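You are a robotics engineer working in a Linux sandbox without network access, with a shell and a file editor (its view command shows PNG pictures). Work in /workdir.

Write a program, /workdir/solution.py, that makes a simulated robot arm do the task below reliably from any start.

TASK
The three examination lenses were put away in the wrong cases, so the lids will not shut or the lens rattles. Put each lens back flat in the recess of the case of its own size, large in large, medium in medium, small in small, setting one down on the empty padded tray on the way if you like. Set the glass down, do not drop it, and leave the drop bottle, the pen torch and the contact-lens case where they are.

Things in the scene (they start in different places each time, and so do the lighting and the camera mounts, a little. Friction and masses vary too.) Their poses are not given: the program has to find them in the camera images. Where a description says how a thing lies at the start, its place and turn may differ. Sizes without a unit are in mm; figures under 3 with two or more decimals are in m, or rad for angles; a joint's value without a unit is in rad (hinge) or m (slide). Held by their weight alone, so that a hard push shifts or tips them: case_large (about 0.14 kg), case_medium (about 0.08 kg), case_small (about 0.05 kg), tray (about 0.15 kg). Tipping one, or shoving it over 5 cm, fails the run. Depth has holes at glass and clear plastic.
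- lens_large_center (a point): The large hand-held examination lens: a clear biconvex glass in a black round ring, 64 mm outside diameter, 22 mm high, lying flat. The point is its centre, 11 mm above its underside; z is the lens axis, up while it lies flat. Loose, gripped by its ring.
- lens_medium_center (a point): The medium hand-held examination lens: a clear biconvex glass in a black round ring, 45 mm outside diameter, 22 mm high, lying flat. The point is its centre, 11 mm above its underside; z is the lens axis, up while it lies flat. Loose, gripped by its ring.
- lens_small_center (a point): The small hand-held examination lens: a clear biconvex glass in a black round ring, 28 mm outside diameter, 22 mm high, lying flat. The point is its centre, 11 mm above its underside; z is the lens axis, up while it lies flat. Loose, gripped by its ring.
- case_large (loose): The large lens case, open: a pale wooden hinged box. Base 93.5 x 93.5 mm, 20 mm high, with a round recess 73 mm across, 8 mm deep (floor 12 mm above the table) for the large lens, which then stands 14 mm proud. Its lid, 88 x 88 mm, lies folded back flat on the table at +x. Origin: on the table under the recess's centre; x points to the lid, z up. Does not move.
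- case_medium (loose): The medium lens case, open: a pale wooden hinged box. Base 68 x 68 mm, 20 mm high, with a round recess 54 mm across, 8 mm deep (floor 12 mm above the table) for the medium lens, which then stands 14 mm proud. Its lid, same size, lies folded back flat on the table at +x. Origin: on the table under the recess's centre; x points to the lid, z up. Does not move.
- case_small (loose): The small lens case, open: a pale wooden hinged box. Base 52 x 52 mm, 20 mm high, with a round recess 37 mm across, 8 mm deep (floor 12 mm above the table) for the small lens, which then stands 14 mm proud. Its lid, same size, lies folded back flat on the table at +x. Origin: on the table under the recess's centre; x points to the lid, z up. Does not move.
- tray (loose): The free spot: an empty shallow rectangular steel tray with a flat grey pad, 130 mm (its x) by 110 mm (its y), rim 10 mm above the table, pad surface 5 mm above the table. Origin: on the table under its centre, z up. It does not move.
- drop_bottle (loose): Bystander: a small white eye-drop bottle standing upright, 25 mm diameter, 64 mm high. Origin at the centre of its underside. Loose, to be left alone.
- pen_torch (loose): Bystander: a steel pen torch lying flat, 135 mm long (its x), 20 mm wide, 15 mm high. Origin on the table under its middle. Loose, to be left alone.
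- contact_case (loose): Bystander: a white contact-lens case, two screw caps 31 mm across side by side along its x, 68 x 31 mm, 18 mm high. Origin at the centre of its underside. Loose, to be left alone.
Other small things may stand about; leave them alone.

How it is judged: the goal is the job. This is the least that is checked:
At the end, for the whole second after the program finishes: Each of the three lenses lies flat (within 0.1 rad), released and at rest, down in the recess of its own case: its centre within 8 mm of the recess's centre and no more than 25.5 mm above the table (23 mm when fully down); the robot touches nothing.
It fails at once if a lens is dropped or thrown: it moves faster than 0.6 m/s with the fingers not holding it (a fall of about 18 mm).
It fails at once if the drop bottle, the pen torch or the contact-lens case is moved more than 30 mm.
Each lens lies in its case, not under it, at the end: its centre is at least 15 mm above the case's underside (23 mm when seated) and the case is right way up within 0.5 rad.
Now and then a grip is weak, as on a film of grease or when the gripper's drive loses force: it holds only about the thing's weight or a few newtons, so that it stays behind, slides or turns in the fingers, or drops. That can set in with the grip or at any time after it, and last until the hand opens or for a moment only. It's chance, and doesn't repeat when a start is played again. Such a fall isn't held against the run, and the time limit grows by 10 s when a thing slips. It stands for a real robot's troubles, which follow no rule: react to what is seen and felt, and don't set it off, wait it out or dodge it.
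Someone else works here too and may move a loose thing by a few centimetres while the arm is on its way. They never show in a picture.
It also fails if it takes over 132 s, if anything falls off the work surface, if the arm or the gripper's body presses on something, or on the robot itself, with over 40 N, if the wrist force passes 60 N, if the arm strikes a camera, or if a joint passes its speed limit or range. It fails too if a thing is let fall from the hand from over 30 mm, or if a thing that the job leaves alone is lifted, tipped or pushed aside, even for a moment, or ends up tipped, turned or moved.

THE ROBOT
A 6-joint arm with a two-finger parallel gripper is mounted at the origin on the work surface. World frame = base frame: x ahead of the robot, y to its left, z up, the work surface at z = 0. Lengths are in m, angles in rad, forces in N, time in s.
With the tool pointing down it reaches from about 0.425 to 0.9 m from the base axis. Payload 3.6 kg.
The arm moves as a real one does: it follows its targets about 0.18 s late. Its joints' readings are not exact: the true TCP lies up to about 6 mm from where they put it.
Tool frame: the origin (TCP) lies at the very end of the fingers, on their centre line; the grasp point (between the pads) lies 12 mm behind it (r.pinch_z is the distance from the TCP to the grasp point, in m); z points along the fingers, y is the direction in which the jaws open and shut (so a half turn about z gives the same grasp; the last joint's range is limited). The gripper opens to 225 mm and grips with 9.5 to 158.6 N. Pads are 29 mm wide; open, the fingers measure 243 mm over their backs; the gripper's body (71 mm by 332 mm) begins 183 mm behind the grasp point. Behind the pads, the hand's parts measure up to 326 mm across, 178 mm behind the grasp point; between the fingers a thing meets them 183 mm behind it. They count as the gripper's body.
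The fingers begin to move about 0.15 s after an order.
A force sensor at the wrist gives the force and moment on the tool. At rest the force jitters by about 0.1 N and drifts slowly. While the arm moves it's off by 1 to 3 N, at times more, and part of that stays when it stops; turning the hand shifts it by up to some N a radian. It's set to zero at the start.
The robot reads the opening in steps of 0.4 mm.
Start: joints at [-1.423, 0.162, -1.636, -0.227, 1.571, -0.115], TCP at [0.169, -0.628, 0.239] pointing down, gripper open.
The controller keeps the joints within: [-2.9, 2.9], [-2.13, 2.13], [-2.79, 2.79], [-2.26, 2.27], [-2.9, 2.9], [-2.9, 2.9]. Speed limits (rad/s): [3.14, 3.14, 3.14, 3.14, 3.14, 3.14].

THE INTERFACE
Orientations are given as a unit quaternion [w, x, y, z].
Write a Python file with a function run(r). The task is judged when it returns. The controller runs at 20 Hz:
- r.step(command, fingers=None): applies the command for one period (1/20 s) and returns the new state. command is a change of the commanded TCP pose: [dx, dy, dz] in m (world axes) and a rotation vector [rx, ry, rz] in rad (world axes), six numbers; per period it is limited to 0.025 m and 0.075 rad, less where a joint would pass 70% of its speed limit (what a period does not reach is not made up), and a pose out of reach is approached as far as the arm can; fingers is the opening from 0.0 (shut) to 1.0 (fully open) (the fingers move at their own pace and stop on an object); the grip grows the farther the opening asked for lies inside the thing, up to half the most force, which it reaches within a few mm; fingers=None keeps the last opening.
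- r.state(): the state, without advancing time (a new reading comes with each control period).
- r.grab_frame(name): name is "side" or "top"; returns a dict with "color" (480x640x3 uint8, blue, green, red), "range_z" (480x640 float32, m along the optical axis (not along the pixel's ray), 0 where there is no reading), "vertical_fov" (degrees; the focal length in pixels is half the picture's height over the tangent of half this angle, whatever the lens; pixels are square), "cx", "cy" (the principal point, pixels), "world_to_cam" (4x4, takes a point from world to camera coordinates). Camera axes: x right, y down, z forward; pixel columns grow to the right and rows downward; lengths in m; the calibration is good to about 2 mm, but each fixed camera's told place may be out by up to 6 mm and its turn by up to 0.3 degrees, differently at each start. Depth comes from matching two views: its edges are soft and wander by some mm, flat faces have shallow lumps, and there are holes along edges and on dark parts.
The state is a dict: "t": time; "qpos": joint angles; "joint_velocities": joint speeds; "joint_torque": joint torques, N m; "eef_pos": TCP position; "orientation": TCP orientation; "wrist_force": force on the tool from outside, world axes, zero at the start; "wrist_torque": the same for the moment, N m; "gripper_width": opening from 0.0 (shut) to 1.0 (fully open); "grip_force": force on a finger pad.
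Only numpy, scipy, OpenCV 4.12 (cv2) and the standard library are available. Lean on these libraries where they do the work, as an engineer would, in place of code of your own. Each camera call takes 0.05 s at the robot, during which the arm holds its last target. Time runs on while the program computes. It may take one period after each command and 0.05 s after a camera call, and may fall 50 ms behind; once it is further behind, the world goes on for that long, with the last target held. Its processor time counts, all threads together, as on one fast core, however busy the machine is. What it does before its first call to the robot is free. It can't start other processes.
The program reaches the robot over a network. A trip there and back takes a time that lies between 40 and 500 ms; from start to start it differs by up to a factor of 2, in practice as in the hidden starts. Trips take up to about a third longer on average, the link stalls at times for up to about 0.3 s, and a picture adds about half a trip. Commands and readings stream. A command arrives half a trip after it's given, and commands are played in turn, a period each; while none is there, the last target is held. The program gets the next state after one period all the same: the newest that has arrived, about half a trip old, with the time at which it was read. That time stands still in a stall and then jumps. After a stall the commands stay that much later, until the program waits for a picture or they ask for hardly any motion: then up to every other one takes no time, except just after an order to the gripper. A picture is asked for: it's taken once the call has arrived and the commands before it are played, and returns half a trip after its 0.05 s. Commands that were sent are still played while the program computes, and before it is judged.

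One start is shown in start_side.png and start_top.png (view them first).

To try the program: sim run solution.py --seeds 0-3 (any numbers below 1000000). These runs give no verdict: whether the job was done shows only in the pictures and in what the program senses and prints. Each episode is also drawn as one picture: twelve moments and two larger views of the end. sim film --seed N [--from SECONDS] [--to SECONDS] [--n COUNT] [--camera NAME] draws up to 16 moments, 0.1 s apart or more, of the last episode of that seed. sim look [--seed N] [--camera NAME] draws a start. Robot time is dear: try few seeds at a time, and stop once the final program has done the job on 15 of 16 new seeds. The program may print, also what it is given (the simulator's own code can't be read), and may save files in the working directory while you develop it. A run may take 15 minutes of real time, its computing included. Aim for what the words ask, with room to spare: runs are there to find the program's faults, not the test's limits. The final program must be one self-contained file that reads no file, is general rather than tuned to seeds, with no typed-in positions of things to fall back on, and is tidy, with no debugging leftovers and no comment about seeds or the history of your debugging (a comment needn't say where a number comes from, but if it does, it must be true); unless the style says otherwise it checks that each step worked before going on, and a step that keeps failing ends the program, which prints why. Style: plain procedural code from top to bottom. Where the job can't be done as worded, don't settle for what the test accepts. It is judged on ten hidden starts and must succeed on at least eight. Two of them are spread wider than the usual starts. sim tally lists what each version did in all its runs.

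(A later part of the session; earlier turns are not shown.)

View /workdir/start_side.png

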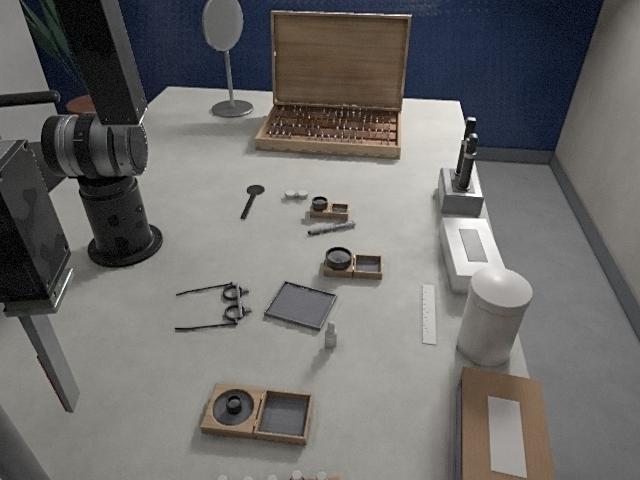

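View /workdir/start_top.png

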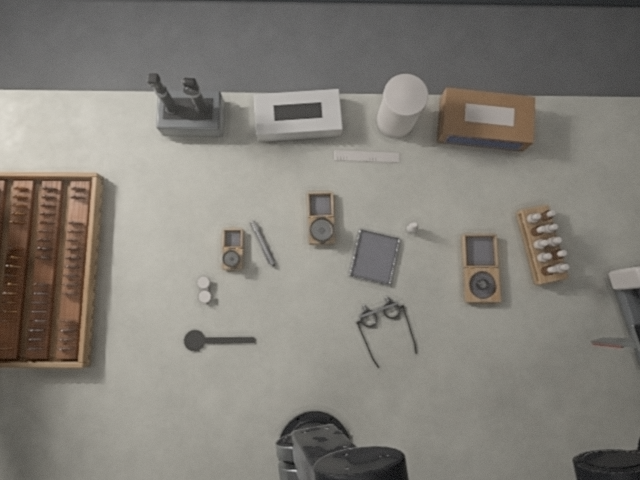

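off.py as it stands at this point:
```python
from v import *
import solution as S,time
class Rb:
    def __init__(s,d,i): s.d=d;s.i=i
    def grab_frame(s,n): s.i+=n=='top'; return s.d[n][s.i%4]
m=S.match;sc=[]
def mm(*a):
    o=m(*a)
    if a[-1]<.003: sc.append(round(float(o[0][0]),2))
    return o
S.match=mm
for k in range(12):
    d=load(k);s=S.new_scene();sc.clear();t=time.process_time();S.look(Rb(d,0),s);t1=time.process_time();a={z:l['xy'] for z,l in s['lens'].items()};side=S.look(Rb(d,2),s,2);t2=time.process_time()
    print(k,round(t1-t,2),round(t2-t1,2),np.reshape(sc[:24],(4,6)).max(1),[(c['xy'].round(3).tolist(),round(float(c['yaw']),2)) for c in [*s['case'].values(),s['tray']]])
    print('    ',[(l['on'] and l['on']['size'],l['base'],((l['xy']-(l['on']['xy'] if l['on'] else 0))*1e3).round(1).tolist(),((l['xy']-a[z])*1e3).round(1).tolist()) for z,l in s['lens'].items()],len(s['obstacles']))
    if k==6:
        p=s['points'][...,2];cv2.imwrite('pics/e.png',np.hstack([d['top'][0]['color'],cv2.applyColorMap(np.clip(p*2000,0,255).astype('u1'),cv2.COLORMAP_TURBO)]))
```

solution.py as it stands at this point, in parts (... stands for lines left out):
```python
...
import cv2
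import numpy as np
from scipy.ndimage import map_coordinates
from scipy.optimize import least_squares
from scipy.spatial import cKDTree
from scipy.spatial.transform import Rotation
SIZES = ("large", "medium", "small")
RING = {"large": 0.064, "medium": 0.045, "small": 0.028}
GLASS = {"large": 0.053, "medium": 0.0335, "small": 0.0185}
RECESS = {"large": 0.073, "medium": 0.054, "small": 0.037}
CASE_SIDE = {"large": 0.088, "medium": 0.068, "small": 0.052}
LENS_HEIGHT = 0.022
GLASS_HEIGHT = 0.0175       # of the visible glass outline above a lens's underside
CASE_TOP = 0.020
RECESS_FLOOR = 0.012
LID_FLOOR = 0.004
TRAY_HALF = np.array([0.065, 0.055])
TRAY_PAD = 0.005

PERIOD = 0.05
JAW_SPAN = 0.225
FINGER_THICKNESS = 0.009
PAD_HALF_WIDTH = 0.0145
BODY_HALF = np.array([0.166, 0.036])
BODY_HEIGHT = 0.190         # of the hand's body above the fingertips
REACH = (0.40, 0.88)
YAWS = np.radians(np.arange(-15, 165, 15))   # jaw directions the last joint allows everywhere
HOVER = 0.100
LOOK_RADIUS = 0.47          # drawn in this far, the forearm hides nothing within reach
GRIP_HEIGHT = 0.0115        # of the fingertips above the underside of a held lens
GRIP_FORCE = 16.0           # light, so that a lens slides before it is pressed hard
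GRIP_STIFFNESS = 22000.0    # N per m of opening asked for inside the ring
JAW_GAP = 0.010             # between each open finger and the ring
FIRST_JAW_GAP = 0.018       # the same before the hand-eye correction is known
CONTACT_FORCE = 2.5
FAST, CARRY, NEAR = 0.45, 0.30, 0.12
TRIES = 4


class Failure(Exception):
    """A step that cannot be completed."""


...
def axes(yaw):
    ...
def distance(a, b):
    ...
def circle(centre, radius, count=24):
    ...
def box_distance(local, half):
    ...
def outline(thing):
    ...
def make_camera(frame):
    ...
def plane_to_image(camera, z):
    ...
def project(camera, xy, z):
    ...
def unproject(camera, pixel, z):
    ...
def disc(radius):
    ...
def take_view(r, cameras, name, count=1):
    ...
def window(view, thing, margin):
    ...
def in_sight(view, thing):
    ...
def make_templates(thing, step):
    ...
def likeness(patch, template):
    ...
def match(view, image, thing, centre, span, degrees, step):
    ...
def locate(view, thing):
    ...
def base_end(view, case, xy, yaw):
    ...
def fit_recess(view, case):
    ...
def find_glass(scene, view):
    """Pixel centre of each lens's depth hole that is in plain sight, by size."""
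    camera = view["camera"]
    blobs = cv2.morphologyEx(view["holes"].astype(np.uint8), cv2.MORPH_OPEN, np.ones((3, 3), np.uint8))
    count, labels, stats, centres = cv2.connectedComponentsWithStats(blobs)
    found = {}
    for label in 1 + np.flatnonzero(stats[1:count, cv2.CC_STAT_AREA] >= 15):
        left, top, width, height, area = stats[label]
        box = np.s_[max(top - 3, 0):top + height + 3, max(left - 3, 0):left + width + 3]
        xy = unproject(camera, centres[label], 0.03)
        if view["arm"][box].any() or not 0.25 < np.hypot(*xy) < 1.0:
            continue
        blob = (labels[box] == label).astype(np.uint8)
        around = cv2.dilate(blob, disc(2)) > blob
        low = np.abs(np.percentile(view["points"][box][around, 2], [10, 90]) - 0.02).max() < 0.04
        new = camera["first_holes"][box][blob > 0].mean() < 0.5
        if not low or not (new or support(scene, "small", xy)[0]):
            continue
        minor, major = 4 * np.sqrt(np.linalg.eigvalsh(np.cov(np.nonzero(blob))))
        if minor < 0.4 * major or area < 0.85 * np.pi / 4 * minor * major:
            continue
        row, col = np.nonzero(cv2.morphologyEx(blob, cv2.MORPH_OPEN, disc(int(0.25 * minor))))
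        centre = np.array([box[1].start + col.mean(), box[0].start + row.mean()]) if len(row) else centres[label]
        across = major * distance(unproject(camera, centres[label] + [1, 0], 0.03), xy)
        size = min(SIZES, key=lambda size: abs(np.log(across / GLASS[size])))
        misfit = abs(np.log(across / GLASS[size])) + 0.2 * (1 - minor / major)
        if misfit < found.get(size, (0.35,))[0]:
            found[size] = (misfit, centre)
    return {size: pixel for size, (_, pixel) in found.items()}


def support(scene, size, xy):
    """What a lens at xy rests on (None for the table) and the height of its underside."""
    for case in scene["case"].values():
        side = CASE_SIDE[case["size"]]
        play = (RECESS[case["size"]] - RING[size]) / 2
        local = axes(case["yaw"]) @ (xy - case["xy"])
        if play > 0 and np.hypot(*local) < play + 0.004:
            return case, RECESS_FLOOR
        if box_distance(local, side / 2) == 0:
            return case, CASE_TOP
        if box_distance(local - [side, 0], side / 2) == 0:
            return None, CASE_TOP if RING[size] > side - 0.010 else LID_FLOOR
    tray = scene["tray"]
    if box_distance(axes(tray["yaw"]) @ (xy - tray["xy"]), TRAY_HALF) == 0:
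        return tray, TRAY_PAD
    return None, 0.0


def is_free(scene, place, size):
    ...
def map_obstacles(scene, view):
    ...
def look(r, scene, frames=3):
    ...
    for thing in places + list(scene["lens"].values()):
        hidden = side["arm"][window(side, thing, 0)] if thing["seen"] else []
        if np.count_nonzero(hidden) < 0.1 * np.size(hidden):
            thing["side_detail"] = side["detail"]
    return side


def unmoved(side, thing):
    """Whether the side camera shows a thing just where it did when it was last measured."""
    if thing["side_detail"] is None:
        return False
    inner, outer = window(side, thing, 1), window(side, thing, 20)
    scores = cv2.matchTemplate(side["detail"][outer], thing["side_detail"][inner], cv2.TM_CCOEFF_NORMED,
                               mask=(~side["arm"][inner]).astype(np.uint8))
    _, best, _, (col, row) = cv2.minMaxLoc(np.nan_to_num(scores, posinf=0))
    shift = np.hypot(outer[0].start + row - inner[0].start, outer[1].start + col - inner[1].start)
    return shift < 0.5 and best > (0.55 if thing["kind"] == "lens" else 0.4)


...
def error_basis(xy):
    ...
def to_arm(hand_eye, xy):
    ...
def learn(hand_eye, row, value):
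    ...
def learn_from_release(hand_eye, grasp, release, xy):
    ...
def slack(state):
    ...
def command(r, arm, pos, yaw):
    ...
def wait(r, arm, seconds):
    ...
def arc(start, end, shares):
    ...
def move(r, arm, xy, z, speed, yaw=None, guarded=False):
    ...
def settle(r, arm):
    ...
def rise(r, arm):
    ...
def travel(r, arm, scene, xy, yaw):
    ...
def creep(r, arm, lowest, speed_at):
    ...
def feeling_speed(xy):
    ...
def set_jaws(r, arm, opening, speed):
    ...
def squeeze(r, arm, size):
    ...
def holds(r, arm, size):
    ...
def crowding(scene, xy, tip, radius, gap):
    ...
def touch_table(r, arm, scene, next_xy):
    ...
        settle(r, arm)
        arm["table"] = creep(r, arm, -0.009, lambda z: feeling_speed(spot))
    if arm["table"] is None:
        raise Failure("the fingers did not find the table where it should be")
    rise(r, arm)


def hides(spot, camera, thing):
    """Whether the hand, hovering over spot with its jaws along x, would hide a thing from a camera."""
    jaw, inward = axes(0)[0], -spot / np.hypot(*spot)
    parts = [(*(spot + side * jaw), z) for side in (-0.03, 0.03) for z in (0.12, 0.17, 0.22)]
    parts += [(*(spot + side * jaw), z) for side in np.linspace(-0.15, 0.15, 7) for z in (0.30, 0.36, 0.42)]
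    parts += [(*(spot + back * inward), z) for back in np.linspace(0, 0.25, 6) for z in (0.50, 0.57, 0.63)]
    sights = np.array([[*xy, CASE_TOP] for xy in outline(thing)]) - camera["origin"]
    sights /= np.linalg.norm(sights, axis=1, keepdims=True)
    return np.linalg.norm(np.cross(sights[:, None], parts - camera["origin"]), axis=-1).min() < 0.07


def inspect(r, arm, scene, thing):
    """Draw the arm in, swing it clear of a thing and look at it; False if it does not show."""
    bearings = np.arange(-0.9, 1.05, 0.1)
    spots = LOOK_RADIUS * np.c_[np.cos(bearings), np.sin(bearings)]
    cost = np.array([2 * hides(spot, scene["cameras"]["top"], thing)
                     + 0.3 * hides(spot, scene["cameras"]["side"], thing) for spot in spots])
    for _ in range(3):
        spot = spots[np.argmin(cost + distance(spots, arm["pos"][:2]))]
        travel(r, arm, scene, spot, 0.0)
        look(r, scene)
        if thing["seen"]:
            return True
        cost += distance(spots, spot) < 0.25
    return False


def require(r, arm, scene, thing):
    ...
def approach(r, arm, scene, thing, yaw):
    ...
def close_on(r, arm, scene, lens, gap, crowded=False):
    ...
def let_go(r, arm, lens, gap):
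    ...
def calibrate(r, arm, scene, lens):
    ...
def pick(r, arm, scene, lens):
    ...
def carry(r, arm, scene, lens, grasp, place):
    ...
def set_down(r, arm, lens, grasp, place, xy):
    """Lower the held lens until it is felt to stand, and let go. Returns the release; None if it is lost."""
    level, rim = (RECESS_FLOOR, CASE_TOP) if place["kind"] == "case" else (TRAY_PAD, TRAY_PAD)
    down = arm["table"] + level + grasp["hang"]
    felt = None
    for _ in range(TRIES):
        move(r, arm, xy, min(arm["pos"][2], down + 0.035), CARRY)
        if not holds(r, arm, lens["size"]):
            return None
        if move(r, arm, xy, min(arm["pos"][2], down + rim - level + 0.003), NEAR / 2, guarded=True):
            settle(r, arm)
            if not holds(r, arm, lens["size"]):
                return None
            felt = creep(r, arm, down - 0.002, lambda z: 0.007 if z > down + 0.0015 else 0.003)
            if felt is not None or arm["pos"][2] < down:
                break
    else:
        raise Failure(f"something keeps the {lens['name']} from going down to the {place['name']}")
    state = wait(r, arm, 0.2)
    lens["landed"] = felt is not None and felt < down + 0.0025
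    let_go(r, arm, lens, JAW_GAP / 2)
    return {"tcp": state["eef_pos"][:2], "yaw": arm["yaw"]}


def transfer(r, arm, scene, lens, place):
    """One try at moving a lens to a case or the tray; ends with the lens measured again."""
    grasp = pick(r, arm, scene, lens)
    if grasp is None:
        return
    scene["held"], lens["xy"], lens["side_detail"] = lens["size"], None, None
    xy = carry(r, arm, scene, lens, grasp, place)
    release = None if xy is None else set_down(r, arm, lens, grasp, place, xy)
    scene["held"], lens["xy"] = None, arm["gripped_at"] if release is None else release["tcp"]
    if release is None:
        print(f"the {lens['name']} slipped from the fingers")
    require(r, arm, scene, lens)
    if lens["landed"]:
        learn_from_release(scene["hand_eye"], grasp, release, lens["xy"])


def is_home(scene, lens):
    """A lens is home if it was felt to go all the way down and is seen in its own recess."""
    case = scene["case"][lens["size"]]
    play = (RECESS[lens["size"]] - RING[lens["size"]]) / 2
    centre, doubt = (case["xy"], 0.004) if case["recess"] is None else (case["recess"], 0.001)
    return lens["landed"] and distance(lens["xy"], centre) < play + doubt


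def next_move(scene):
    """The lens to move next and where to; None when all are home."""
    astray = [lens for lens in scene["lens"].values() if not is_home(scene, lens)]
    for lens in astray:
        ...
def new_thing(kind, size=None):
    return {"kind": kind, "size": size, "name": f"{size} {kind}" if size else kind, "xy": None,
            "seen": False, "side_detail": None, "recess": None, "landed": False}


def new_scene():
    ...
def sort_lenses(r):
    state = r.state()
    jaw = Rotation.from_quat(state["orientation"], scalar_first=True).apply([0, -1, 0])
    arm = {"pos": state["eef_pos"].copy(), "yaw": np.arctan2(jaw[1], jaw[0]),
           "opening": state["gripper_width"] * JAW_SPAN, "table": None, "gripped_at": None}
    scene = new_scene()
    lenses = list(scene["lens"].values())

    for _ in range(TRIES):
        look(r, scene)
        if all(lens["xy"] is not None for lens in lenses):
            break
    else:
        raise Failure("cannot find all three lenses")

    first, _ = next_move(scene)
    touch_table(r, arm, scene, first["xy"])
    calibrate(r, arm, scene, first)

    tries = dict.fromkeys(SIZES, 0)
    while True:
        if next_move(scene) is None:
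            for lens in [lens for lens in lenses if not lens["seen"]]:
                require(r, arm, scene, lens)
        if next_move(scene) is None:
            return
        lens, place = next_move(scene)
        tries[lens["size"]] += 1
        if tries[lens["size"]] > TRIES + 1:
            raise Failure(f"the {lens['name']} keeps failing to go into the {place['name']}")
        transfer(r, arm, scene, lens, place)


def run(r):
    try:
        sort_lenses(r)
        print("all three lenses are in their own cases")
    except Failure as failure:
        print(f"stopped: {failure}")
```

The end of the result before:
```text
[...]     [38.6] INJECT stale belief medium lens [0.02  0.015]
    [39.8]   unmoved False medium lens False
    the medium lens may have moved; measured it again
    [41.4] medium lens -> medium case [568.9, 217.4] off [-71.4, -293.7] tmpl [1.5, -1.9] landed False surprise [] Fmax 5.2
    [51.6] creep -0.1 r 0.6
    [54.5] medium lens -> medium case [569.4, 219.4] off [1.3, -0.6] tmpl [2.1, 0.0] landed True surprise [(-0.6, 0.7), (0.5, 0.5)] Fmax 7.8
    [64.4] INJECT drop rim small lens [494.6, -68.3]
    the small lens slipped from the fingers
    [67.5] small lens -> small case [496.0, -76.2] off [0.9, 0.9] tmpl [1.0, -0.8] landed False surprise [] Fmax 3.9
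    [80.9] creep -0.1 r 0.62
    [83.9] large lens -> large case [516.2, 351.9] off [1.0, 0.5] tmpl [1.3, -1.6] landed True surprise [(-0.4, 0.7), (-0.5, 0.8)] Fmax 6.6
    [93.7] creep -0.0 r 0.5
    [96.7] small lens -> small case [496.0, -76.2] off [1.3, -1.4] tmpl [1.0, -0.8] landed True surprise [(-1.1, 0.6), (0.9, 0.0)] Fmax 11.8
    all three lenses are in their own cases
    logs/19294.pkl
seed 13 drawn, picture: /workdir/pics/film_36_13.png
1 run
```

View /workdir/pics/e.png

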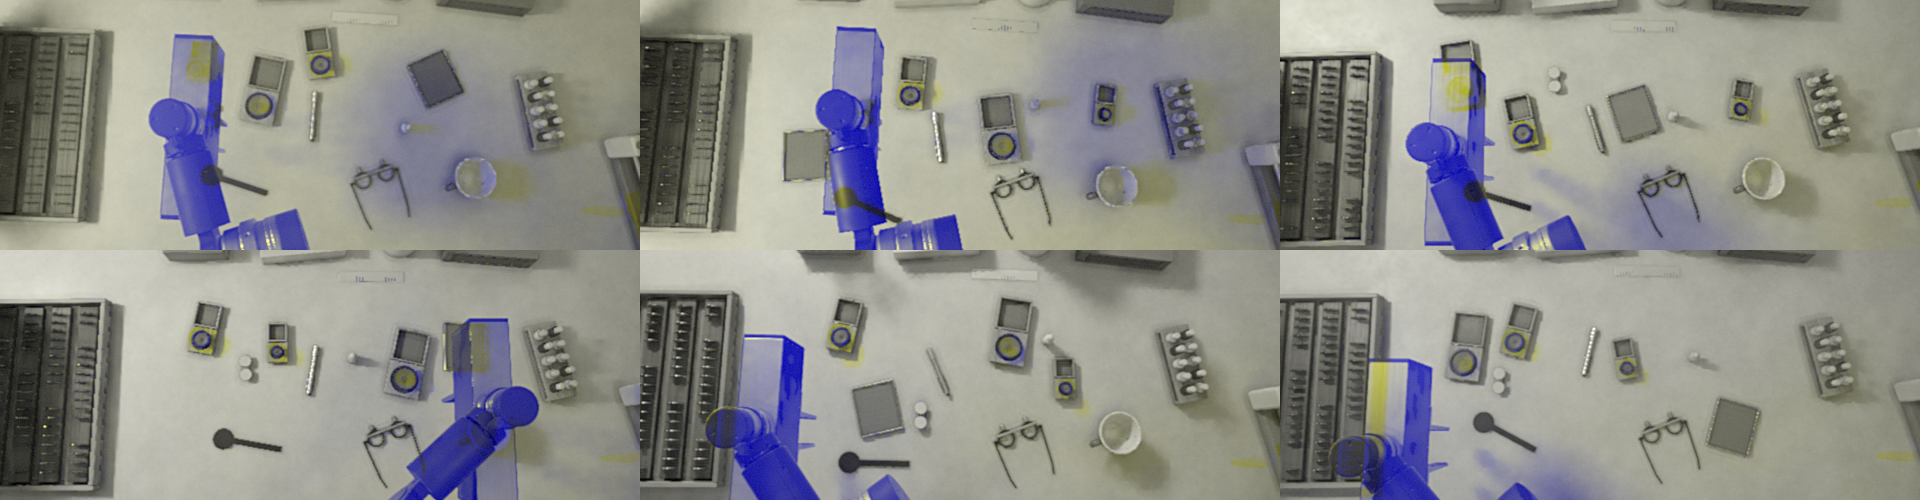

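```bash
cd /workdir; python3 - <<'E'
s=open('solution.py').read()
def rep(a,b):
    global s
    assert s.count(a)==1,a
    s=s.replace(a,b)
a=s.index("def look(");b=s.index("def unmoved")
s=s[:a]+'''def places(scene):
    return [*scene["case"].values(), scene["tray"]]


def places_near(scene, xy):
    """The cases, or the tray, that a lens at xy could be lying on."""
    return [place for place in places(scene) if distance(outline(place).mean(axis=0), xy) < 0.11]


def update_place(view, place):
    pose = locate(view, place) if place["xy"] is None or in_sight(view, place) else None
    if pose is None and place["xy"] is None:
        raise Failure(f"cannot find the {place['name']}")
    place["hidden"] = not in_sight(view, {**place, **(pose or {})})
    place["seen"] = pose is not None and not place["hidden"]
    if place["seen"]:
        if place["xy"] is not None and distance(pose["xy"], place["xy"]) > 0.003:
            place["recess"] = None
        place.update(pose)


def update_lens(scene, view, lens, pixel):
    """Take a sighting. A new place counts only if the old one, and what may be under it, are in sight."""
    lens["seen"] = False
    if pixel is None or lens["size"] == scene["held"]:
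        return
    xy = unproject(view["camera"], pixel, RECESS_FLOOR + GLASS_HEIGHT)
    shift = 0 if lens["xy"] is None else distance(xy, lens["xy"])
    if shift > 0.07 and not in_sight(view, lens):
        return
    if shift > 0.008 and any(place["hidden"] for place in places_near(scene, xy)):
        return
    lens["seen"] = True
    lens["on"], lens["base"] = support(scene, lens["size"], xy)
    lens["xy"] = unproject(view["camera"], pixel, lens["base"] + GLASS_HEIGHT)


def look(r, scene, frames=3):
    """Update all that the top camera sees, setting each thing's "seen". Returns the side view."""
    side = take_view(r, scene["cameras"], "side")
    top = take_view(r, scene["cameras"], "top", frames)
    map_obstacles(scene, top)
    for place in places(scene):
        update_place(top, place)
    glass = find_glass(scene, top)
    for size, lens in scene["lens"].items():
        update_lens(scene, top, lens, glass.get(size))
    for case in scene["case"].values():
        if case["seen"] and is_free(scene, case, None):
            case["recess"] = fit_recess(top, case)
    for thing in [*places(scene), *scene["lens"].values()]:
        if thing["seen"]:
            covered = side["arm"][window(side, thing, 0)]
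            if covered.sum() < 0.1 * covered.size:
                thing["side_detail"] = side["detail"]
    return side


'''+s[b:]
rep('''def hides(spot, camera, thing):
    """Whether the hand, hovering over spot with its jaws along x, would hide a thing from a camera."""''','''def hides(spot, camera, things):
    """Whether the hand, hovering over spot with its jaws along x, would hide any of things from a camera."""''')
rep("for xy in outline(thing)]) - camera","for thing in things for xy in outline(thing)]) - camera")
rep('''    cost = np.array([2 * hides(spot, scene["cameras"]["top"], thing)
                     + 0.3 * hides(spot, scene["cameras"]["side"], thing) for spot in spots])
''','''    with_base = [thing, *places_near(scene, thing["xy"])]
    cost = np.array([2 * hides(spot, scene["cameras"]["top"], with_base)
                     + 0.3 * hides(spot, scene["cameras"]["side"], [thing]) for spot in spots])
''')
rep('''    felt = None
    for _ in range(TRIES):
''','''    lowest = min(down - 0.002, arm["table"] + CASE_TOP + 0.0015)
    for _ in range(TRIES):
''')
rep("creep(r, arm, down - 0.002, lambda","creep(r, arm, lowest, lambda")
rep('''"seen": False, "side_detail"''','''"seen": False, "hidden": False, "side_detail"''')
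rep('''def is_home(scene, lens):
    """A lens is home if it was felt to go all the way down and is seen in its own recess."""
    case = scene["case"][lens["size"]]
    play = (RECESS[lens["size"]] - RING[lens["size"]]) / 2
    centre, doubt = (case["xy"], 0.004) if case["recess"] is None else (case["recess"], 0.001)
    return lens["landed"] and distance(lens["xy"], centre) < play + doubt
''','''def off_centre(scene, lens):
    """How far a lens lies from the middle of its own recess, and how unsure that figure is."""
    case = scene["case"][lens["size"]]
    centre, doubt = (case["xy"], 0.004) if case["recess"] is None else (case["recess"], 0.001)
    return distance(lens["xy"], centre), doubt


def is_home(scene, lens):
    """A lens is home if it was felt to go all the way down and is seen in its own recess."""
    offset, doubt = off_centre(scene, lens)
    return lens["landed"] and offset < (RECESS[lens["size"]] - RING[lens["size"]]) / 2 + doubt
''')
rep('''        if next_move(scene) is None:
            return
        lens, place''','''        if next_move(scene) is None:
            break
        lens, place''')
rep('''        transfer(r, arm, scene, lens, place)

''','''        transfer(r, arm, scene, lens, place)

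    for lens in lenses:
        print(f"the {lens['name']} is in its case, {1000 * off_centre(scene, lens)[0]:.1f} mm off centre")

''')
rep('''        print("all three lenses are in their own cases")
''','')
rep('''            for lens in [lens for lens in lenses if not lens["seen"]]:
                require(r, arm, scene, lens)
''','''            unchecked = [lens for lens in lenses if not lens["seen"]]
            for lens in unchecked:
                if not lens["seen"]:
                    require(r, arm, scene, lens)
''')
open('solution.py','w').write(s)
E
python3 -m pyflakes solution.py 2>/dev/null; python3 off.py | grep -c None; awk 'length>112' solution.py; sed -n 1,60p solution.py >/dev/null; sed -n '/^# -* arm and fingers/,$p' solution.py
```

```text
0
        centre = np.array([box[1].start + col.mean(), box[0].start + row.mean()]) if len(row) else centres[label]
    return all(box_distance(axes(place["yaw"]) @ (lens["xy"] - place["xy"]), half) > RING[lens["size"]] / 2 - 0.008
    return max(astray, key=lambda lens: (lens["base"], distance(lens["xy"], scene["tray"]["xy"]))), scene["tray"]
# ---------------------------------------------------------------- arm and fingers

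def slack(state):
    return state["grip_force"] < GRIP_FORCE / 3


def command(r, arm, pos, yaw):
    """One period towards a pose, with the tool pointing down."""
    state = r.step([*(pos - arm["pos"]), 0, 0, yaw - arm["yaw"]], arm["opening"] / JAW_SPAN)
    arm["pos"], arm["yaw"] = np.array(pos, float), yaw
    if not slack(state):
        arm["gripped_at"] = state["eef_pos"][:2]
    return state


def wait(r, arm, seconds):
    for _ in range(round(seconds / PERIOD)):
        state = command(r, arm, arm["pos"], arm["yaw"])
    return state


def arc(start, end, shares):
    """Points from start to end that swing round the base, and so stay in reach."""
    ends = np.array([[np.hypot(*p[:2]), np.arctan2(p[1], p[0]), p[2]] for p in (start, end)])
    radius, angle, z = (ends[0] + np.outer(shares, ends[1] - ends[0])).T
    return np.c_[radius * np.cos(angle), radius * np.sin(angle), z]


def move(r, arm, xy, z, speed, yaw=None, guarded=False):
    """Move smoothly. A guarded move backs off, and returns False, on a push from below or a lost grip."""
    start_yaw, end = arm["yaw"], np.array([*xy, z])
    turn = 0.0 if yaw is None else yaw - start_yaw
    length = distance(np.diff(arc(arm["pos"], end, np.linspace(0, 1, 9)), axis=0), 0).sum()
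    seconds = max(1.5 * length / speed, np.sqrt(4 * length), 1.1 * abs(turn), 0.1)
    time = np.linspace(0, 1, int(np.ceil(seconds / PERIOD)) + 1)[1:]
    shares = time * time * (3 - 2 * time)
    start = r.state()
    for share, pos in zip(shares, arc(arm["pos"], end, shares)):
        state = command(r, arm, pos, start_yaw + share * turn)
        if guarded and (state["wrist_force"][2] - start["wrist_force"][2] > 8 or slack(state) > slack(start)):
            command(r, arm, arm["pos"] + [0, 0, 0.02], arm["yaw"])
            return False
    return True


def settle(r, arm):
    """Wait for the arm to arrive."""
    for _ in range(40):
        state = wait(r, arm, PERIOD)
        if distance(state["eef_pos"], arm["pos"]) < 0.002 and np.abs(state["joint_velocities"]).max() < 0.01:
            return state
    if distance(state["eef_pos"], arm["pos"]) > 0.005:
        raise Failure(f"the arm does not get to {arm['pos'].round(3)}")
    return state


def rise(r, arm):
    move(r, arm, arm["pos"][:2], max(arm["pos"][2], arm["table"] + HOVER), CARRY)


def travel(r, arm, scene, xy, yaw):
    """Go to hover over xy, high enough for all that stands along the way."""
    obstacles = scene["obstacles"][scene["obstacles"][:, 2] > HOVER - 0.03]
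    path = arc(arm["pos"], [*xy, 0], np.linspace(0, 1, 30))[:, :2]
    near = cKDTree(path).query(obstacles[:, :2])[0] < 0.08
    z = arm["table"] + max(HOVER, obstacles[near, 2].max(initial=0) + 0.025)
    if z > arm["pos"][2] + 0.002:
        move(r, arm, arm["pos"][:2], z, CARRY)
    move(r, arm, xy, z, CARRY if scene["held"] else FAST, yaw)


def creep(r, arm, lowest, speed_at):
    """Sink until something is felt and return the height read there; None if not, or the grip is lost."""
    state = start = r.state()
    forces, last_time = [state["wrist_force"][2]], -1.0
    for _ in range(400):
        if state["eef_pos"][2] < lowest or arm["pos"][2] < lowest - 0.001 or slack(state) > slack(start):
            break
        fresh, last_time = state["t"] > last_time, state["t"]
        sink = speed_at(arm["pos"][2]) * PERIOD if fresh else 0.0
        state = command(r, arm, arm["pos"] - [0, 0, sink], arm["yaw"])
        forces.append(state["wrist_force"][2])
        if forces[-1] - np.median(forces[-20:]) > CONTACT_FORCE:
            height = state["eef_pos"][2]
            command(r, arm, [*arm["pos"][:2], height + 0.0008], arm["yaw"])
            return height
    return None


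def feeling_speed(xy):
    """A pace at which the fingertips may meet something hard; the arm is stiffer near its base."""
    return 0.003 * (np.hypot(*xy) / 0.7) ** 2


def set_jaws(r, arm, opening, speed):
    """Bring the fingers to an opening at an even pace and wait until they have stopped."""
    steps = int(abs(opening - arm["opening"]) / (speed * PERIOD)) + 1
    for arm["opening"] in np.linspace(arm["opening"], opening, steps + 1)[1:]:
        wait(r, arm, PERIOD)
    state = wait(r, arm, 0.3)
    for _ in range(10):
        before, state = state, wait(r, arm, 0.1)
        if (state["t"] > before["t"] and abs(state["grip_force"] - before["grip_force"]) < 1.5
                and abs(state["gripper_width"] - before["gripper_width"]) * JAW_SPAN < 0.0005):
            break
    return state


def squeeze(r, arm, size):
    """Close on a lens with a light grip; False if it is not there or the grip does not build up."""
    state = set_jaws(r, arm, RING[size] - GRIP_FORCE / GRIP_STIFFNESS, 0.06)
    for _ in range(3):
        if abs(state["grip_force"] - GRIP_FORCE) < 0.4 * GRIP_FORCE:
            break
        state = set_jaws(r, arm, arm["opening"] + (state["grip_force"] - GRIP_FORCE) / GRIP_STIFFNESS, 0.06)
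    return state["grip_force"] > GRIP_FORCE / 2 and abs(state["gripper_width"] * JAW_SPAN - RING[size]) < 0.004


def holds(r, arm, size):
    """Whether the lens is still in the fingers. If the grip feels slack, closing further tells."""
    if not slack(r.state()):
        return True
    opening = arm["opening"]
    width = set_jaws(r, arm, opening - 0.004, 0.06)["gripper_width"] * JAW_SPAN
    arm["opening"] = opening
    return width > RING[size] - 0.003


# ---------------------------------------------------------------- steps of the job

def crowding(scene, xy, tip, radius, gap):
    """For each of YAWS, how much the fingers and the hand's body would crowd other things."""
    points = scene["obstacles"]
    away = distance(points[:, :2], xy)
    low = points[(points[:, 2] > tip - 0.002) & (away > radius + 0.010) & (away < 0.1), :2] - xy
    high = points[(points[:, 2] > tip + BODY_HEIGHT - 0.02) & (away < 0.25), :2] - xy
    fingers = np.array([radius + gap + FINGER_THICKNESS, PAD_HALF_WIDTH])
    return np.array([np.maximum(0.012 - box_distance(low @ axes(yaw).T, fingers), 0).sum()
                     + 10 * np.maximum(0.03 - box_distance(high @ axes(yaw).T, BODY_HALF), 0).sum()
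                     + 0.005 * abs(yaw) for yaw in YAWS])


def touch_table(r, arm, scene, next_xy):
    """Find the table's height with the fingertips, on a bare spot far out where the arm is soft."""
    radius, angle = np.meshgrid(np.arange(0.60, 0.73, 0.02), np.arange(-0.8, 0.8, 0.025))
    spots = np.c_[(radius * np.cos(angle)).ravel(), (radius * np.sin(angle)).ravel()]
    room = cKDTree(scene["obstacles"][:, :2]).query(spots)[0]
    detour = distance(spots, arm["pos"][:2]) + distance(spots, next_xy)
    spot = spots[np.argmax(np.minimum(room, 0.075) - 0.02 * detour)]
    arm["opening"] = 0.004
    move(r, arm, spot, arm["pos"][2], FAST, YAWS[np.argmin(crowding(scene, spot, 0, 0, 0))])
    move(r, arm, spot, 0.05, FAST)
    if move(r, arm, spot, 0.007, NEAR, guarded=True):
        settle(r, arm)
        arm["table"] = creep(r, arm, -0.009, lambda z: feeling_speed(spot))
    if arm["table"] is None:
        raise Failure("the fingers did not find the table where it should be")
    rise(r, arm)


def hides(spot, camera, things):
    """Whether the hand, hovering over spot with its jaws along x, would hide any of things from a camera."""
    jaw, inward = axes(0)[0], -spot / np.hypot(*spot)
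    parts = [(*(spot + side * jaw), z) for side in (-0.03, 0.03) for z in (0.12, 0.17, 0.22)]
    parts += [(*(spot + side * jaw), z) for side in np.linspace(-0.15, 0.15, 7) for z in (0.30, 0.36, 0.42)]
    parts += [(*(spot + back * inward), z) for back in np.linspace(0, 0.25, 6) for z in (0.50, 0.57, 0.63)]
    sights = np.array([[*xy, CASE_TOP] for thing in things for xy in outline(thing)]) - camera["origin"]
    sights /= np.linalg.norm(sights, axis=1, keepdims=True)
    return np.linalg.norm(np.cross(sights[:, None], parts - camera["origin"]), axis=-1).min() < 0.07


def inspect(r, arm, scene, thing):
    """Draw the arm in, swing it clear of a thing and look at it; False if it does not show."""
    bearings = np.arange(-0.9, 1.05, 0.1)
    spots = LOOK_RADIUS * np.c_[np.cos(bearings), np.sin(bearings)]
    with_base = [thing, *places_near(scene, thing["xy"])]
    cost = np.array([2 * hides(spot, scene["cameras"]["top"], with_base)
                     + 0.3 * hides(spot, scene["cameras"]["side"], [thing]) for spot in spots])
    for _ in range(3):
        spot = spots[np.argmin(cost + distance(spots, arm["pos"][:2]))]
        travel(r, arm, scene, spot, 0.0)
        look(r, scene)
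        if thing["seen"]:
            return True
        cost += distance(spots, spot) < 0.25
    return False


def require(r, arm, scene, thing):
    if not inspect(r, arm, scene, thing):
        raise Failure(f"cannot find the {thing['name']}")


def approach(r, arm, scene, thing, yaw):
    """Hover over a thing; False if it has moved meanwhile, in which case it is measured again."""
    xy = thing["xy"]
    blocks_view = abs(np.sin(yaw)) > 0.6
    travel(r, arm, scene, to_arm(scene["hand_eye"], xy), 0.0 if blocks_view else yaw)
    side = look(r, scene, frames=2)
    if thing["seen"]:
        there = distance(thing["xy"], xy) < 0.006
    else:
        there = unmoved(side, thing)
        if not there:
            require(r, arm, scene, thing)
    if not there:
        print(f"the {thing['name']} may have moved; measured it again")
    elif blocks_view:
        move(r, arm, arm["pos"][:2], arm["pos"][2], CARRY, yaw)
    return there


def close_on(r, arm, scene, lens, gap, crowded=False):
    """Come down round a lens and grip it. Returns the grasp, or None with the hand back up."""
    xy, tip = to_arm(scene["hand_eye"], lens["xy"]), arm["table"] + lens["base"] + GRIP_HEIGHT
    clear = max(tip, arm["table"] + CASE_TOP + 0.003) if crowded else tip
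    move(r, arm, xy, clear + 0.025, CARRY)
    if move(r, arm, xy, clear, NEAR, guarded=True):
        settle(r, arm)
        felt = creep(r, arm, tip, lambda z: 1.5 * feeling_speed(xy)) if clear > tip else None
        if felt is not None:
            for z in (felt + 0.003, felt):    # take the load off, then stop just short of what was felt
                move(r, arm, xy, z, NEAR)
                settle(r, arm)
        if squeeze(r, arm, lens["size"]):
            pos = r.state()["eef_pos"]
            return {"xy": lens["xy"], "tcp": pos[:2], "yaw": arm["yaw"],
                    "hang": pos[2] - arm["table"] - lens["base"]}
    let_go(r, arm, lens, gap)
    return None


def let_go(r, arm, lens, gap):
    set_jaws(r, arm, RING[lens["size"]] + 2 * gap, 0.12)
    rise(r, arm)


def calibrate(r, arm, scene, lens):
    """Centre a lens where it lies with two crosswise squeezes, then see where the camera puts it."""
    quarter = len(YAWS) // 2
    for _ in range(TRIES):
        cost = crowding(scene, lens["xy"], lens["base"] + GRIP_HEIGHT, RING[lens["size"]] / 2, FIRST_JAW_GAP)
        first = np.argmin(cost[:quarter] + cost[quarter:])
        arm["opening"] = RING[lens["size"]] + 2 * FIRST_JAW_GAP
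        if not approach(r, arm, scene, lens, YAWS[first]):
            continue
        grasps = []
        for yaw in YAWS[[first, first + quarter]]:
            move(r, arm, arm["pos"][:2], arm["pos"][2], FAST, yaw)
            grasp = close_on(r, arm, scene, lens, FIRST_JAW_GAP)
            if grasp is None:
                break
            grasps.append(grasp)
            let_go(r, arm, lens, FIRST_JAW_GAP)
        require(r, arm, scene, lens)
        if len(grasps) == 2 and distance(lens["xy"], grasps[1]["tcp"]) < 0.018:
            for grasp in grasps:
                jaw = axes(grasp["yaw"])[0]
                learn(scene["hand_eye"], jaw @ error_basis(lens["xy"]), jaw @ (grasp["tcp"] - lens["xy"]))
            return
    raise Failure(f"could not centre the {lens['name']} to match camera and arm")


def pick(r, arm, scene, lens):
    """Lift a lens. Returns the grasp, or None if it has to be tried again."""
    size = lens["size"]
    cost = crowding(scene, lens["xy"], lens["base"] + GRIP_HEIGHT, RING[size] / 2, JAW_GAP)
    if not REACH[0] < np.hypot(*lens["xy"]) < REACH[1]:
        raise Failure(f"the {lens['name']} is out of reach")
    arm["opening"] = RING[size] + 2 * JAW_GAP
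    if not approach(r, arm, scene, lens, YAWS[np.argmin(cost)]):
        return None
    lens["landed"] = False
    grasp = close_on(r, arm, scene, lens, JAW_GAP, crowded=lens["on"] is None and cost.min() > 0.05)
    if grasp is not None:
        move(r, arm, arm["pos"][:2], arm["pos"][2] + 0.015, NEAR)
        rise(r, arm)
        if holds(r, arm, size):
            return grasp
    print(f"no hold on the {lens['name']}")
    arm["opening"] = RING[size] + 2 * JAW_GAP
    require(r, arm, scene, lens)
    return None


def carry(r, arm, scene, lens, grasp, place):
    """Bring the held lens over a place. Returns where the hand must come down; None if it is lost."""
    level = RECESS_FLOOR if place["kind"] == "case" else TRAY_PAD
    for _ in range(TRIES):
        cost = crowding(scene, place["xy"], level + grasp["hang"], RING[lens["size"]] / 2, JAW_GAP / 2)
        there = approach(r, arm, scene, place, YAWS[np.argmin(cost)])
        if not holds(r, arm, lens["size"]):
            return None
        centre = place["recess"] if place["kind"] == "case" else place["xy"]
        if centre is None:
            require(r, arm, scene, place)
        elif there:
            along_pad = axes(grasp["yaw"])[1] @ (to_arm(scene["hand_eye"], grasp["xy"]) - grasp["tcp"])
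            return to_arm(scene["hand_eye"], centre) - along_pad * axes(arm["yaw"])[1]
    raise Failure(f"cannot measure the {place['name']} well enough")


def set_down(r, arm, lens, grasp, place, xy):
    """Lower the held lens until it is felt to stand, and let go. Returns the release; None if it is lost."""
    level, rim = (RECESS_FLOOR, CASE_TOP) if place["kind"] == "case" else (TRAY_PAD, TRAY_PAD)
    down = arm["table"] + level + grasp["hang"]
    lowest = min(down - 0.002, arm["table"] + CASE_TOP + 0.0015)
    for _ in range(TRIES):
        move(r, arm, xy, min(arm["pos"][2], down + 0.035), CARRY)
        if not holds(r, arm, lens["size"]):
            return None
        if move(r, arm, xy, min(arm["pos"][2], down + rim - level + 0.003), NEAR / 2, guarded=True):
            settle(r, arm)
            if not holds(r, arm, lens["size"]):
                return None
            felt = creep(r, arm, lowest, lambda z: 0.007 if z > down + 0.0015 else 0.003)
            if felt is not None or arm["pos"][2] < down:
                break
    else:
        raise Failure(f"something keeps the {lens['name']} from going down to the {place['name']}")
    state = wait(r, arm, 0.2)
    lens["landed"] = felt is not None and felt < down + 0.0025
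    let_go(r, arm, lens, JAW_GAP / 2)
    return {"tcp": state["eef_pos"][:2], "yaw": arm["yaw"]}


def transfer(r, arm, scene, lens, place):
    """One try at moving a lens to a case or the tray; ends with the lens measured again."""
    grasp = pick(r, arm, scene, lens)
    if grasp is None:
        return
    scene["held"], lens["xy"], lens["side_detail"] = lens["size"], None, None
    xy = carry(r, arm, scene, lens, grasp, place)
    release = None if xy is None else set_down(r, arm, lens, grasp, place, xy)
    scene["held"], lens["xy"] = None, arm["gripped_at"] if release is None else release["tcp"]
    if release is None:
        print(f"the {lens['name']} slipped from the fingers")
    require(r, arm, scene, lens)
    if lens["landed"]:
        learn_from_release(scene["hand_eye"], grasp, release, lens["xy"])


def off_centre(scene, lens):
    """How far a lens lies from the middle of its own recess, and how unsure that figure is."""
    case = scene["case"][lens["size"]]
    centre, doubt = (case["xy"], 0.004) if case["recess"] is None else (case["recess"], 0.001)
    return distance(lens["xy"], centre), doubt


def is_home(scene, lens):
    """A lens is home if it was felt to go all the way down and is seen in its own recess."""
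    offset, doubt = off_centre(scene, lens)
    return lens["landed"] and offset < (RECESS[lens["size"]] - RING[lens["size"]]) / 2 + doubt


def next_move(scene):
    """The lens to move next and where to; None when all are home."""
    astray = [lens for lens in scene["lens"].values() if not is_home(scene, lens)]
    for lens in astray:
        if is_free(scene, scene["case"][lens["size"]], lens["size"]):
            return lens, scene["case"][lens["size"]]
    if not astray:
        return None
    if not is_free(scene, scene["tray"], None):
        raise Failure("neither a case nor the tray is free")
    # A lens that stands high is the easiest first grip; a long way to the tray teaches the most.
    return max(astray, key=lambda lens: (lens["base"], distance(lens["xy"], scene["tray"]["xy"]))), scene["tray"]


def new_thing(kind, size=None):
    return {"kind": kind, "size": size, "name": f"{size} {kind}" if size else kind, "xy": None,
            "seen": False, "hidden": False, "side_detail": None, "recess": None, "landed": False}


def new_scene():
    modes = error_basis(np.ones(2)).shape[1]
    return {"lens": {size: new_thing("lens", size) for size in SIZES},
            "case": {size: new_thing("case", size) for size in SIZES},
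            "tray": new_thing("tray"), "held": None, "cameras": {}, "points": None,
            "hand_eye": {"mean": np.zeros(modes), "cov": np.eye(modes)}}


def sort_lenses(r):
    state = r.state()
    jaw = Rotation.from_quat(state["orientation"], scalar_first=True).apply([0, -1, 0])
    arm = {"pos": state["eef_pos"].copy(), "yaw": np.arctan2(jaw[1], jaw[0]),
           "opening": state["gripper_width"] * JAW_SPAN, "table": None, "gripped_at": None}
    scene = new_scene()
    lenses = list(scene["lens"].values())

    for _ in range(TRIES):
        look(r, scene)
        if all(lens["xy"] is not None for lens in lenses):
            break
    else:
        raise Failure("cannot find all three lenses")

    first, _ = next_move(scene)
    touch_table(r, arm, scene, first["xy"])
    calibrate(r, arm, scene, first)

    tries = dict.fromkeys(SIZES, 0)
    while True:
        if next_move(scene) is None:
            unchecked = [lens for lens in lenses if not lens["seen"]]
            for lens in unchecked:
                if not lens["seen"]:
                    require(r, arm, scene, lens)
        if next_move(scene) is None:
            break
        lens, place = next_move(scene)
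        tries[lens["size"]] += 1
        if tries[lens["size"]] > TRIES + 1:
            raise Failure(f"the {lens['name']} keeps failing to go into the {place['name']}")
        transfer(r, arm, scene, lens, place)

    for lens in lenses:
        print(f"the {lens['name']} is in its case, {1000 * off_centre(scene, lens)[0]:.1f} mm off centre")


def run(r):
    try:
        sort_lenses(r)
    except Failure as failure:
        print(f"stopped: {failure}")
```

```bash
cd /workdir; python3 - <<'E'
s=open('solution.py').read()
def rep(a,b):
    global s
    assert s.count(a)==1,a
    s=s.replace(a,b)
rep('''def command(r,''','''def lost_grip(before, now):
    return slack(now) and not slack(before)


def command(r,''')
s=s.replace("slack(state) > slack(start)","lost_grip(start, state)")
rep('''    for arm["opening"] in np.linspace(arm["opening"], opening, steps + 1)[1:]:
''','''    for value in np.linspace(arm["opening"], opening, steps + 1)[1:]:
        arm["opening"] = value
''')
rep('''            unchecked = [lens for lens in lenses if not lens["seen"]]
            for lens in unchecked:
                if not lens["seen"]:
                    require(r, arm, scene, lens)
''','''            look_again(r, arm, scene)
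''')
rep('''def new_thing(''','''def look_again(r, arm, scene):
    """While time allows, look once more at the lenses that the last picture did not show."""
    unseen = [lens for lens in scene["lens"].values() if not lens["seen"]]
    while unseen and r.state()["t"] < TIME_LIMIT - 12:
        require(r, arm, scene, unseen[0])
        unseen = [lens for lens in unseen if not lens["seen"]]


def new_thing(''')
rep('''TRIES = 4
''','''TRIES = 4
TIME_LIMIT = 132.0
''')
rep('''        row, col = np.nonzero(cv2.morphologyEx(blob, cv2.MORPH_OPEN, disc(int(0.25 * minor))))
        centre = np.array([box[1].start + col.mean(), box[0].start + row.mean()]) if len(row) else centres[label]
''','''        core = cv2.morphologyEx(blob, cv2.MORPH_OPEN, disc(int(0.25 * minor)))
        row, col = np.nonzero(core if core.any() else blob)
        centre = np.array([box[1].start + col.mean(), box[0].start + row.mean()])
''')
rep('''    return all(box_distance(axes(place["yaw"]) @ (lens["xy"] - place["xy"]), half) > RING[lens["size"]] / 2 - 0.008
               for lens in scene["lens"].values()
               if lens["size"] != size and lens["xy"] is not None)
''','''    others = [lens for lens in scene["lens"].values() if lens["size"] != size and lens["xy"] is not None]
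    return all(box_distance(axes(place["yaw"]) @ (lens["xy"] - place["xy"]), half)
               > RING[lens["size"]] / 2 - 0.008 for lens in others)
''')
rep('''    if not is_free(scene, scene["tray"], None):
''','''    tray = scene["tray"]
    if not is_free(scene, tray, None):
''')
rep('''scene["tray"]["xy"]))), scene["tray"]''','''tray["xy"]))), tray''')
rep('''FAST, CARRY, NEAR = 0.45, 0.30, 0.12
''','''FAST, CARRY, NEAR = 0.45, 0.30, 0.12         # peak speeds, m/s
''')
rep('''PERIOD = 0.05''','''PERIOD = 0.05''')
open('solution.py','w').write(s)
E
python3 off.py | head -2; sim run solution.py --seeds 100-107
```

```text
0 0.88 0.22 [0.96 0.88 0.85 0.9 ] [([0.462, 0.1], -0.24), ([0.615, 0.258], 0.1), ([0.469, -0.389], -0.24), ([0.573, -0.169], 0.07)]
     [('medium', 0.02, [-2.7, 1.5], [0.0, 0.0]), ('small', 0.02, [-1.3, 3.8], [0.0, 0.0]), ('large', 0.012, [13.5, 11.5], [0.0, 0.0])] 58517
seed 100: ran (82.4 s, 1.96 s of it while the program computed)
  peaks (forces smoothed over 0.04 s; joint_speed as a share of its limit): {'wrist_N': 18.57, 'joint_speed': 0.48}
  printed:
    the large lens is in its case, 1.4 mm off centre
    the medium lens is in its case, 1.1 mm off centre
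    the small lens is in its case, 0.9 mm off centre
seed 101: ran (77.04 s, 1.67 s of it while the program computed)
  peaks (forces smoothed over 0.04 s; joint_speed as a share of its limit): {'wrist_N': 20.03, 'joint_speed': 0.42}
  printed:
    the large lens is in its case, 1.4 mm off centre
    the medium lens is in its case, 0.8 mm off centre
    the small lens is in its case, 1.9 mm off centre
seed 102: ran (86.71 s, 1.91 s of it while the program computed)
  peaks (forces smoothed over 0.04 s; joint_speed as a share of its limit): {'wrist_N': 26.94, 'joint_speed': 0.51}
  printed:
    the large lens is in its case, 0.8 mm off centre
    the medium lens is in its case, 0.2 mm off centre
    the small lens is in its case, 0.2 mm off centre
seed 103: ran (86.35 s, 1.73 s of it while the program computed)
  peaks (forces smoothed over 0.04 s; joint_speed as a share of its limit): {'wrist_N': 18.4, 'joint_speed': 0.5}
  printed:
    the large lens is in its case, 0.1 mm off centre
    the medium lens is in its case, 0.7 mm off centre
    the small lens is in its case, 0.7 mm off centre
seed 104: ran (78.2 s, 2.05 s of it while the program computed)
  peaks (forces smoothed over 0.04 s; joint_speed as a share of its limit): {'wrist_N': 15.76, 'joint_speed': 0.42}
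  printed:
    the large lens is in its case, 1.2 mm off centre
    the medium lens is in its case, 1.1 mm off centre
    the small lens is in its case, 1.8 mm off centre
seed 105: ran (78.88 s, 1.67 s of it while the program computed)
  peaks (forces smoothed over 0.04 s; joint_speed as a share of its limit): {'wrist_N': 15.77, 'joint_speed': 0.51}
  printed:
    the large lens is in its case, 2.0 mm off centre
    the medium lens is in its case, 2.7 mm off centre
    the small lens is in its case, 1.0 mm off centre
seed 106: ran (81.73 s, 1.76 s of it while the program computed)
  peaks (forces smoothed over 0.04 s; joint_speed as a share of its limit): {'wrist_N': 15.93, 'joint_speed': 0.53}
  printed:
    the large lens is in its case, 1.4 mm off centre
    the medium lens is in its case, 1.6 mm off centre
    the small lens is in its case, 1.4 mm off centre
seed 107: ran (83.47 s, 1.81 s of it while the program computed)
  peaks (forces smoothed over 0.04 s; joint_speed as a share of its limit): {'wrist_N': 17.96, 'joint_speed': 0.53}
  printed:
    the large lens is in its case, 2.0 mm off centre
    the medium lens is in its case, 0.8 mm off centre
    the small lens is in its case, 0.8 mm off centre
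seed 100 drawn, picture: /workdir/pics/film_44_100.png
seed 101 drawn, picture: /workdir/pics/film_44_101.png
seed 102 drawn, picture: /workdir/pics/film_44_102.png
seed 103 drawn, picture: /workdir/pics/film_44_103.png
seed 104 drawn, picture: /workdir/pics/film_44_104.png
seed 105 drawn, picture: /workdir/pics/film_44_105.png
seed 106 drawn, picture: /workdir/pics/film_44_106.png
seed 107 drawn, picture: /workdir/pics/film_44_107.png
8 run
```

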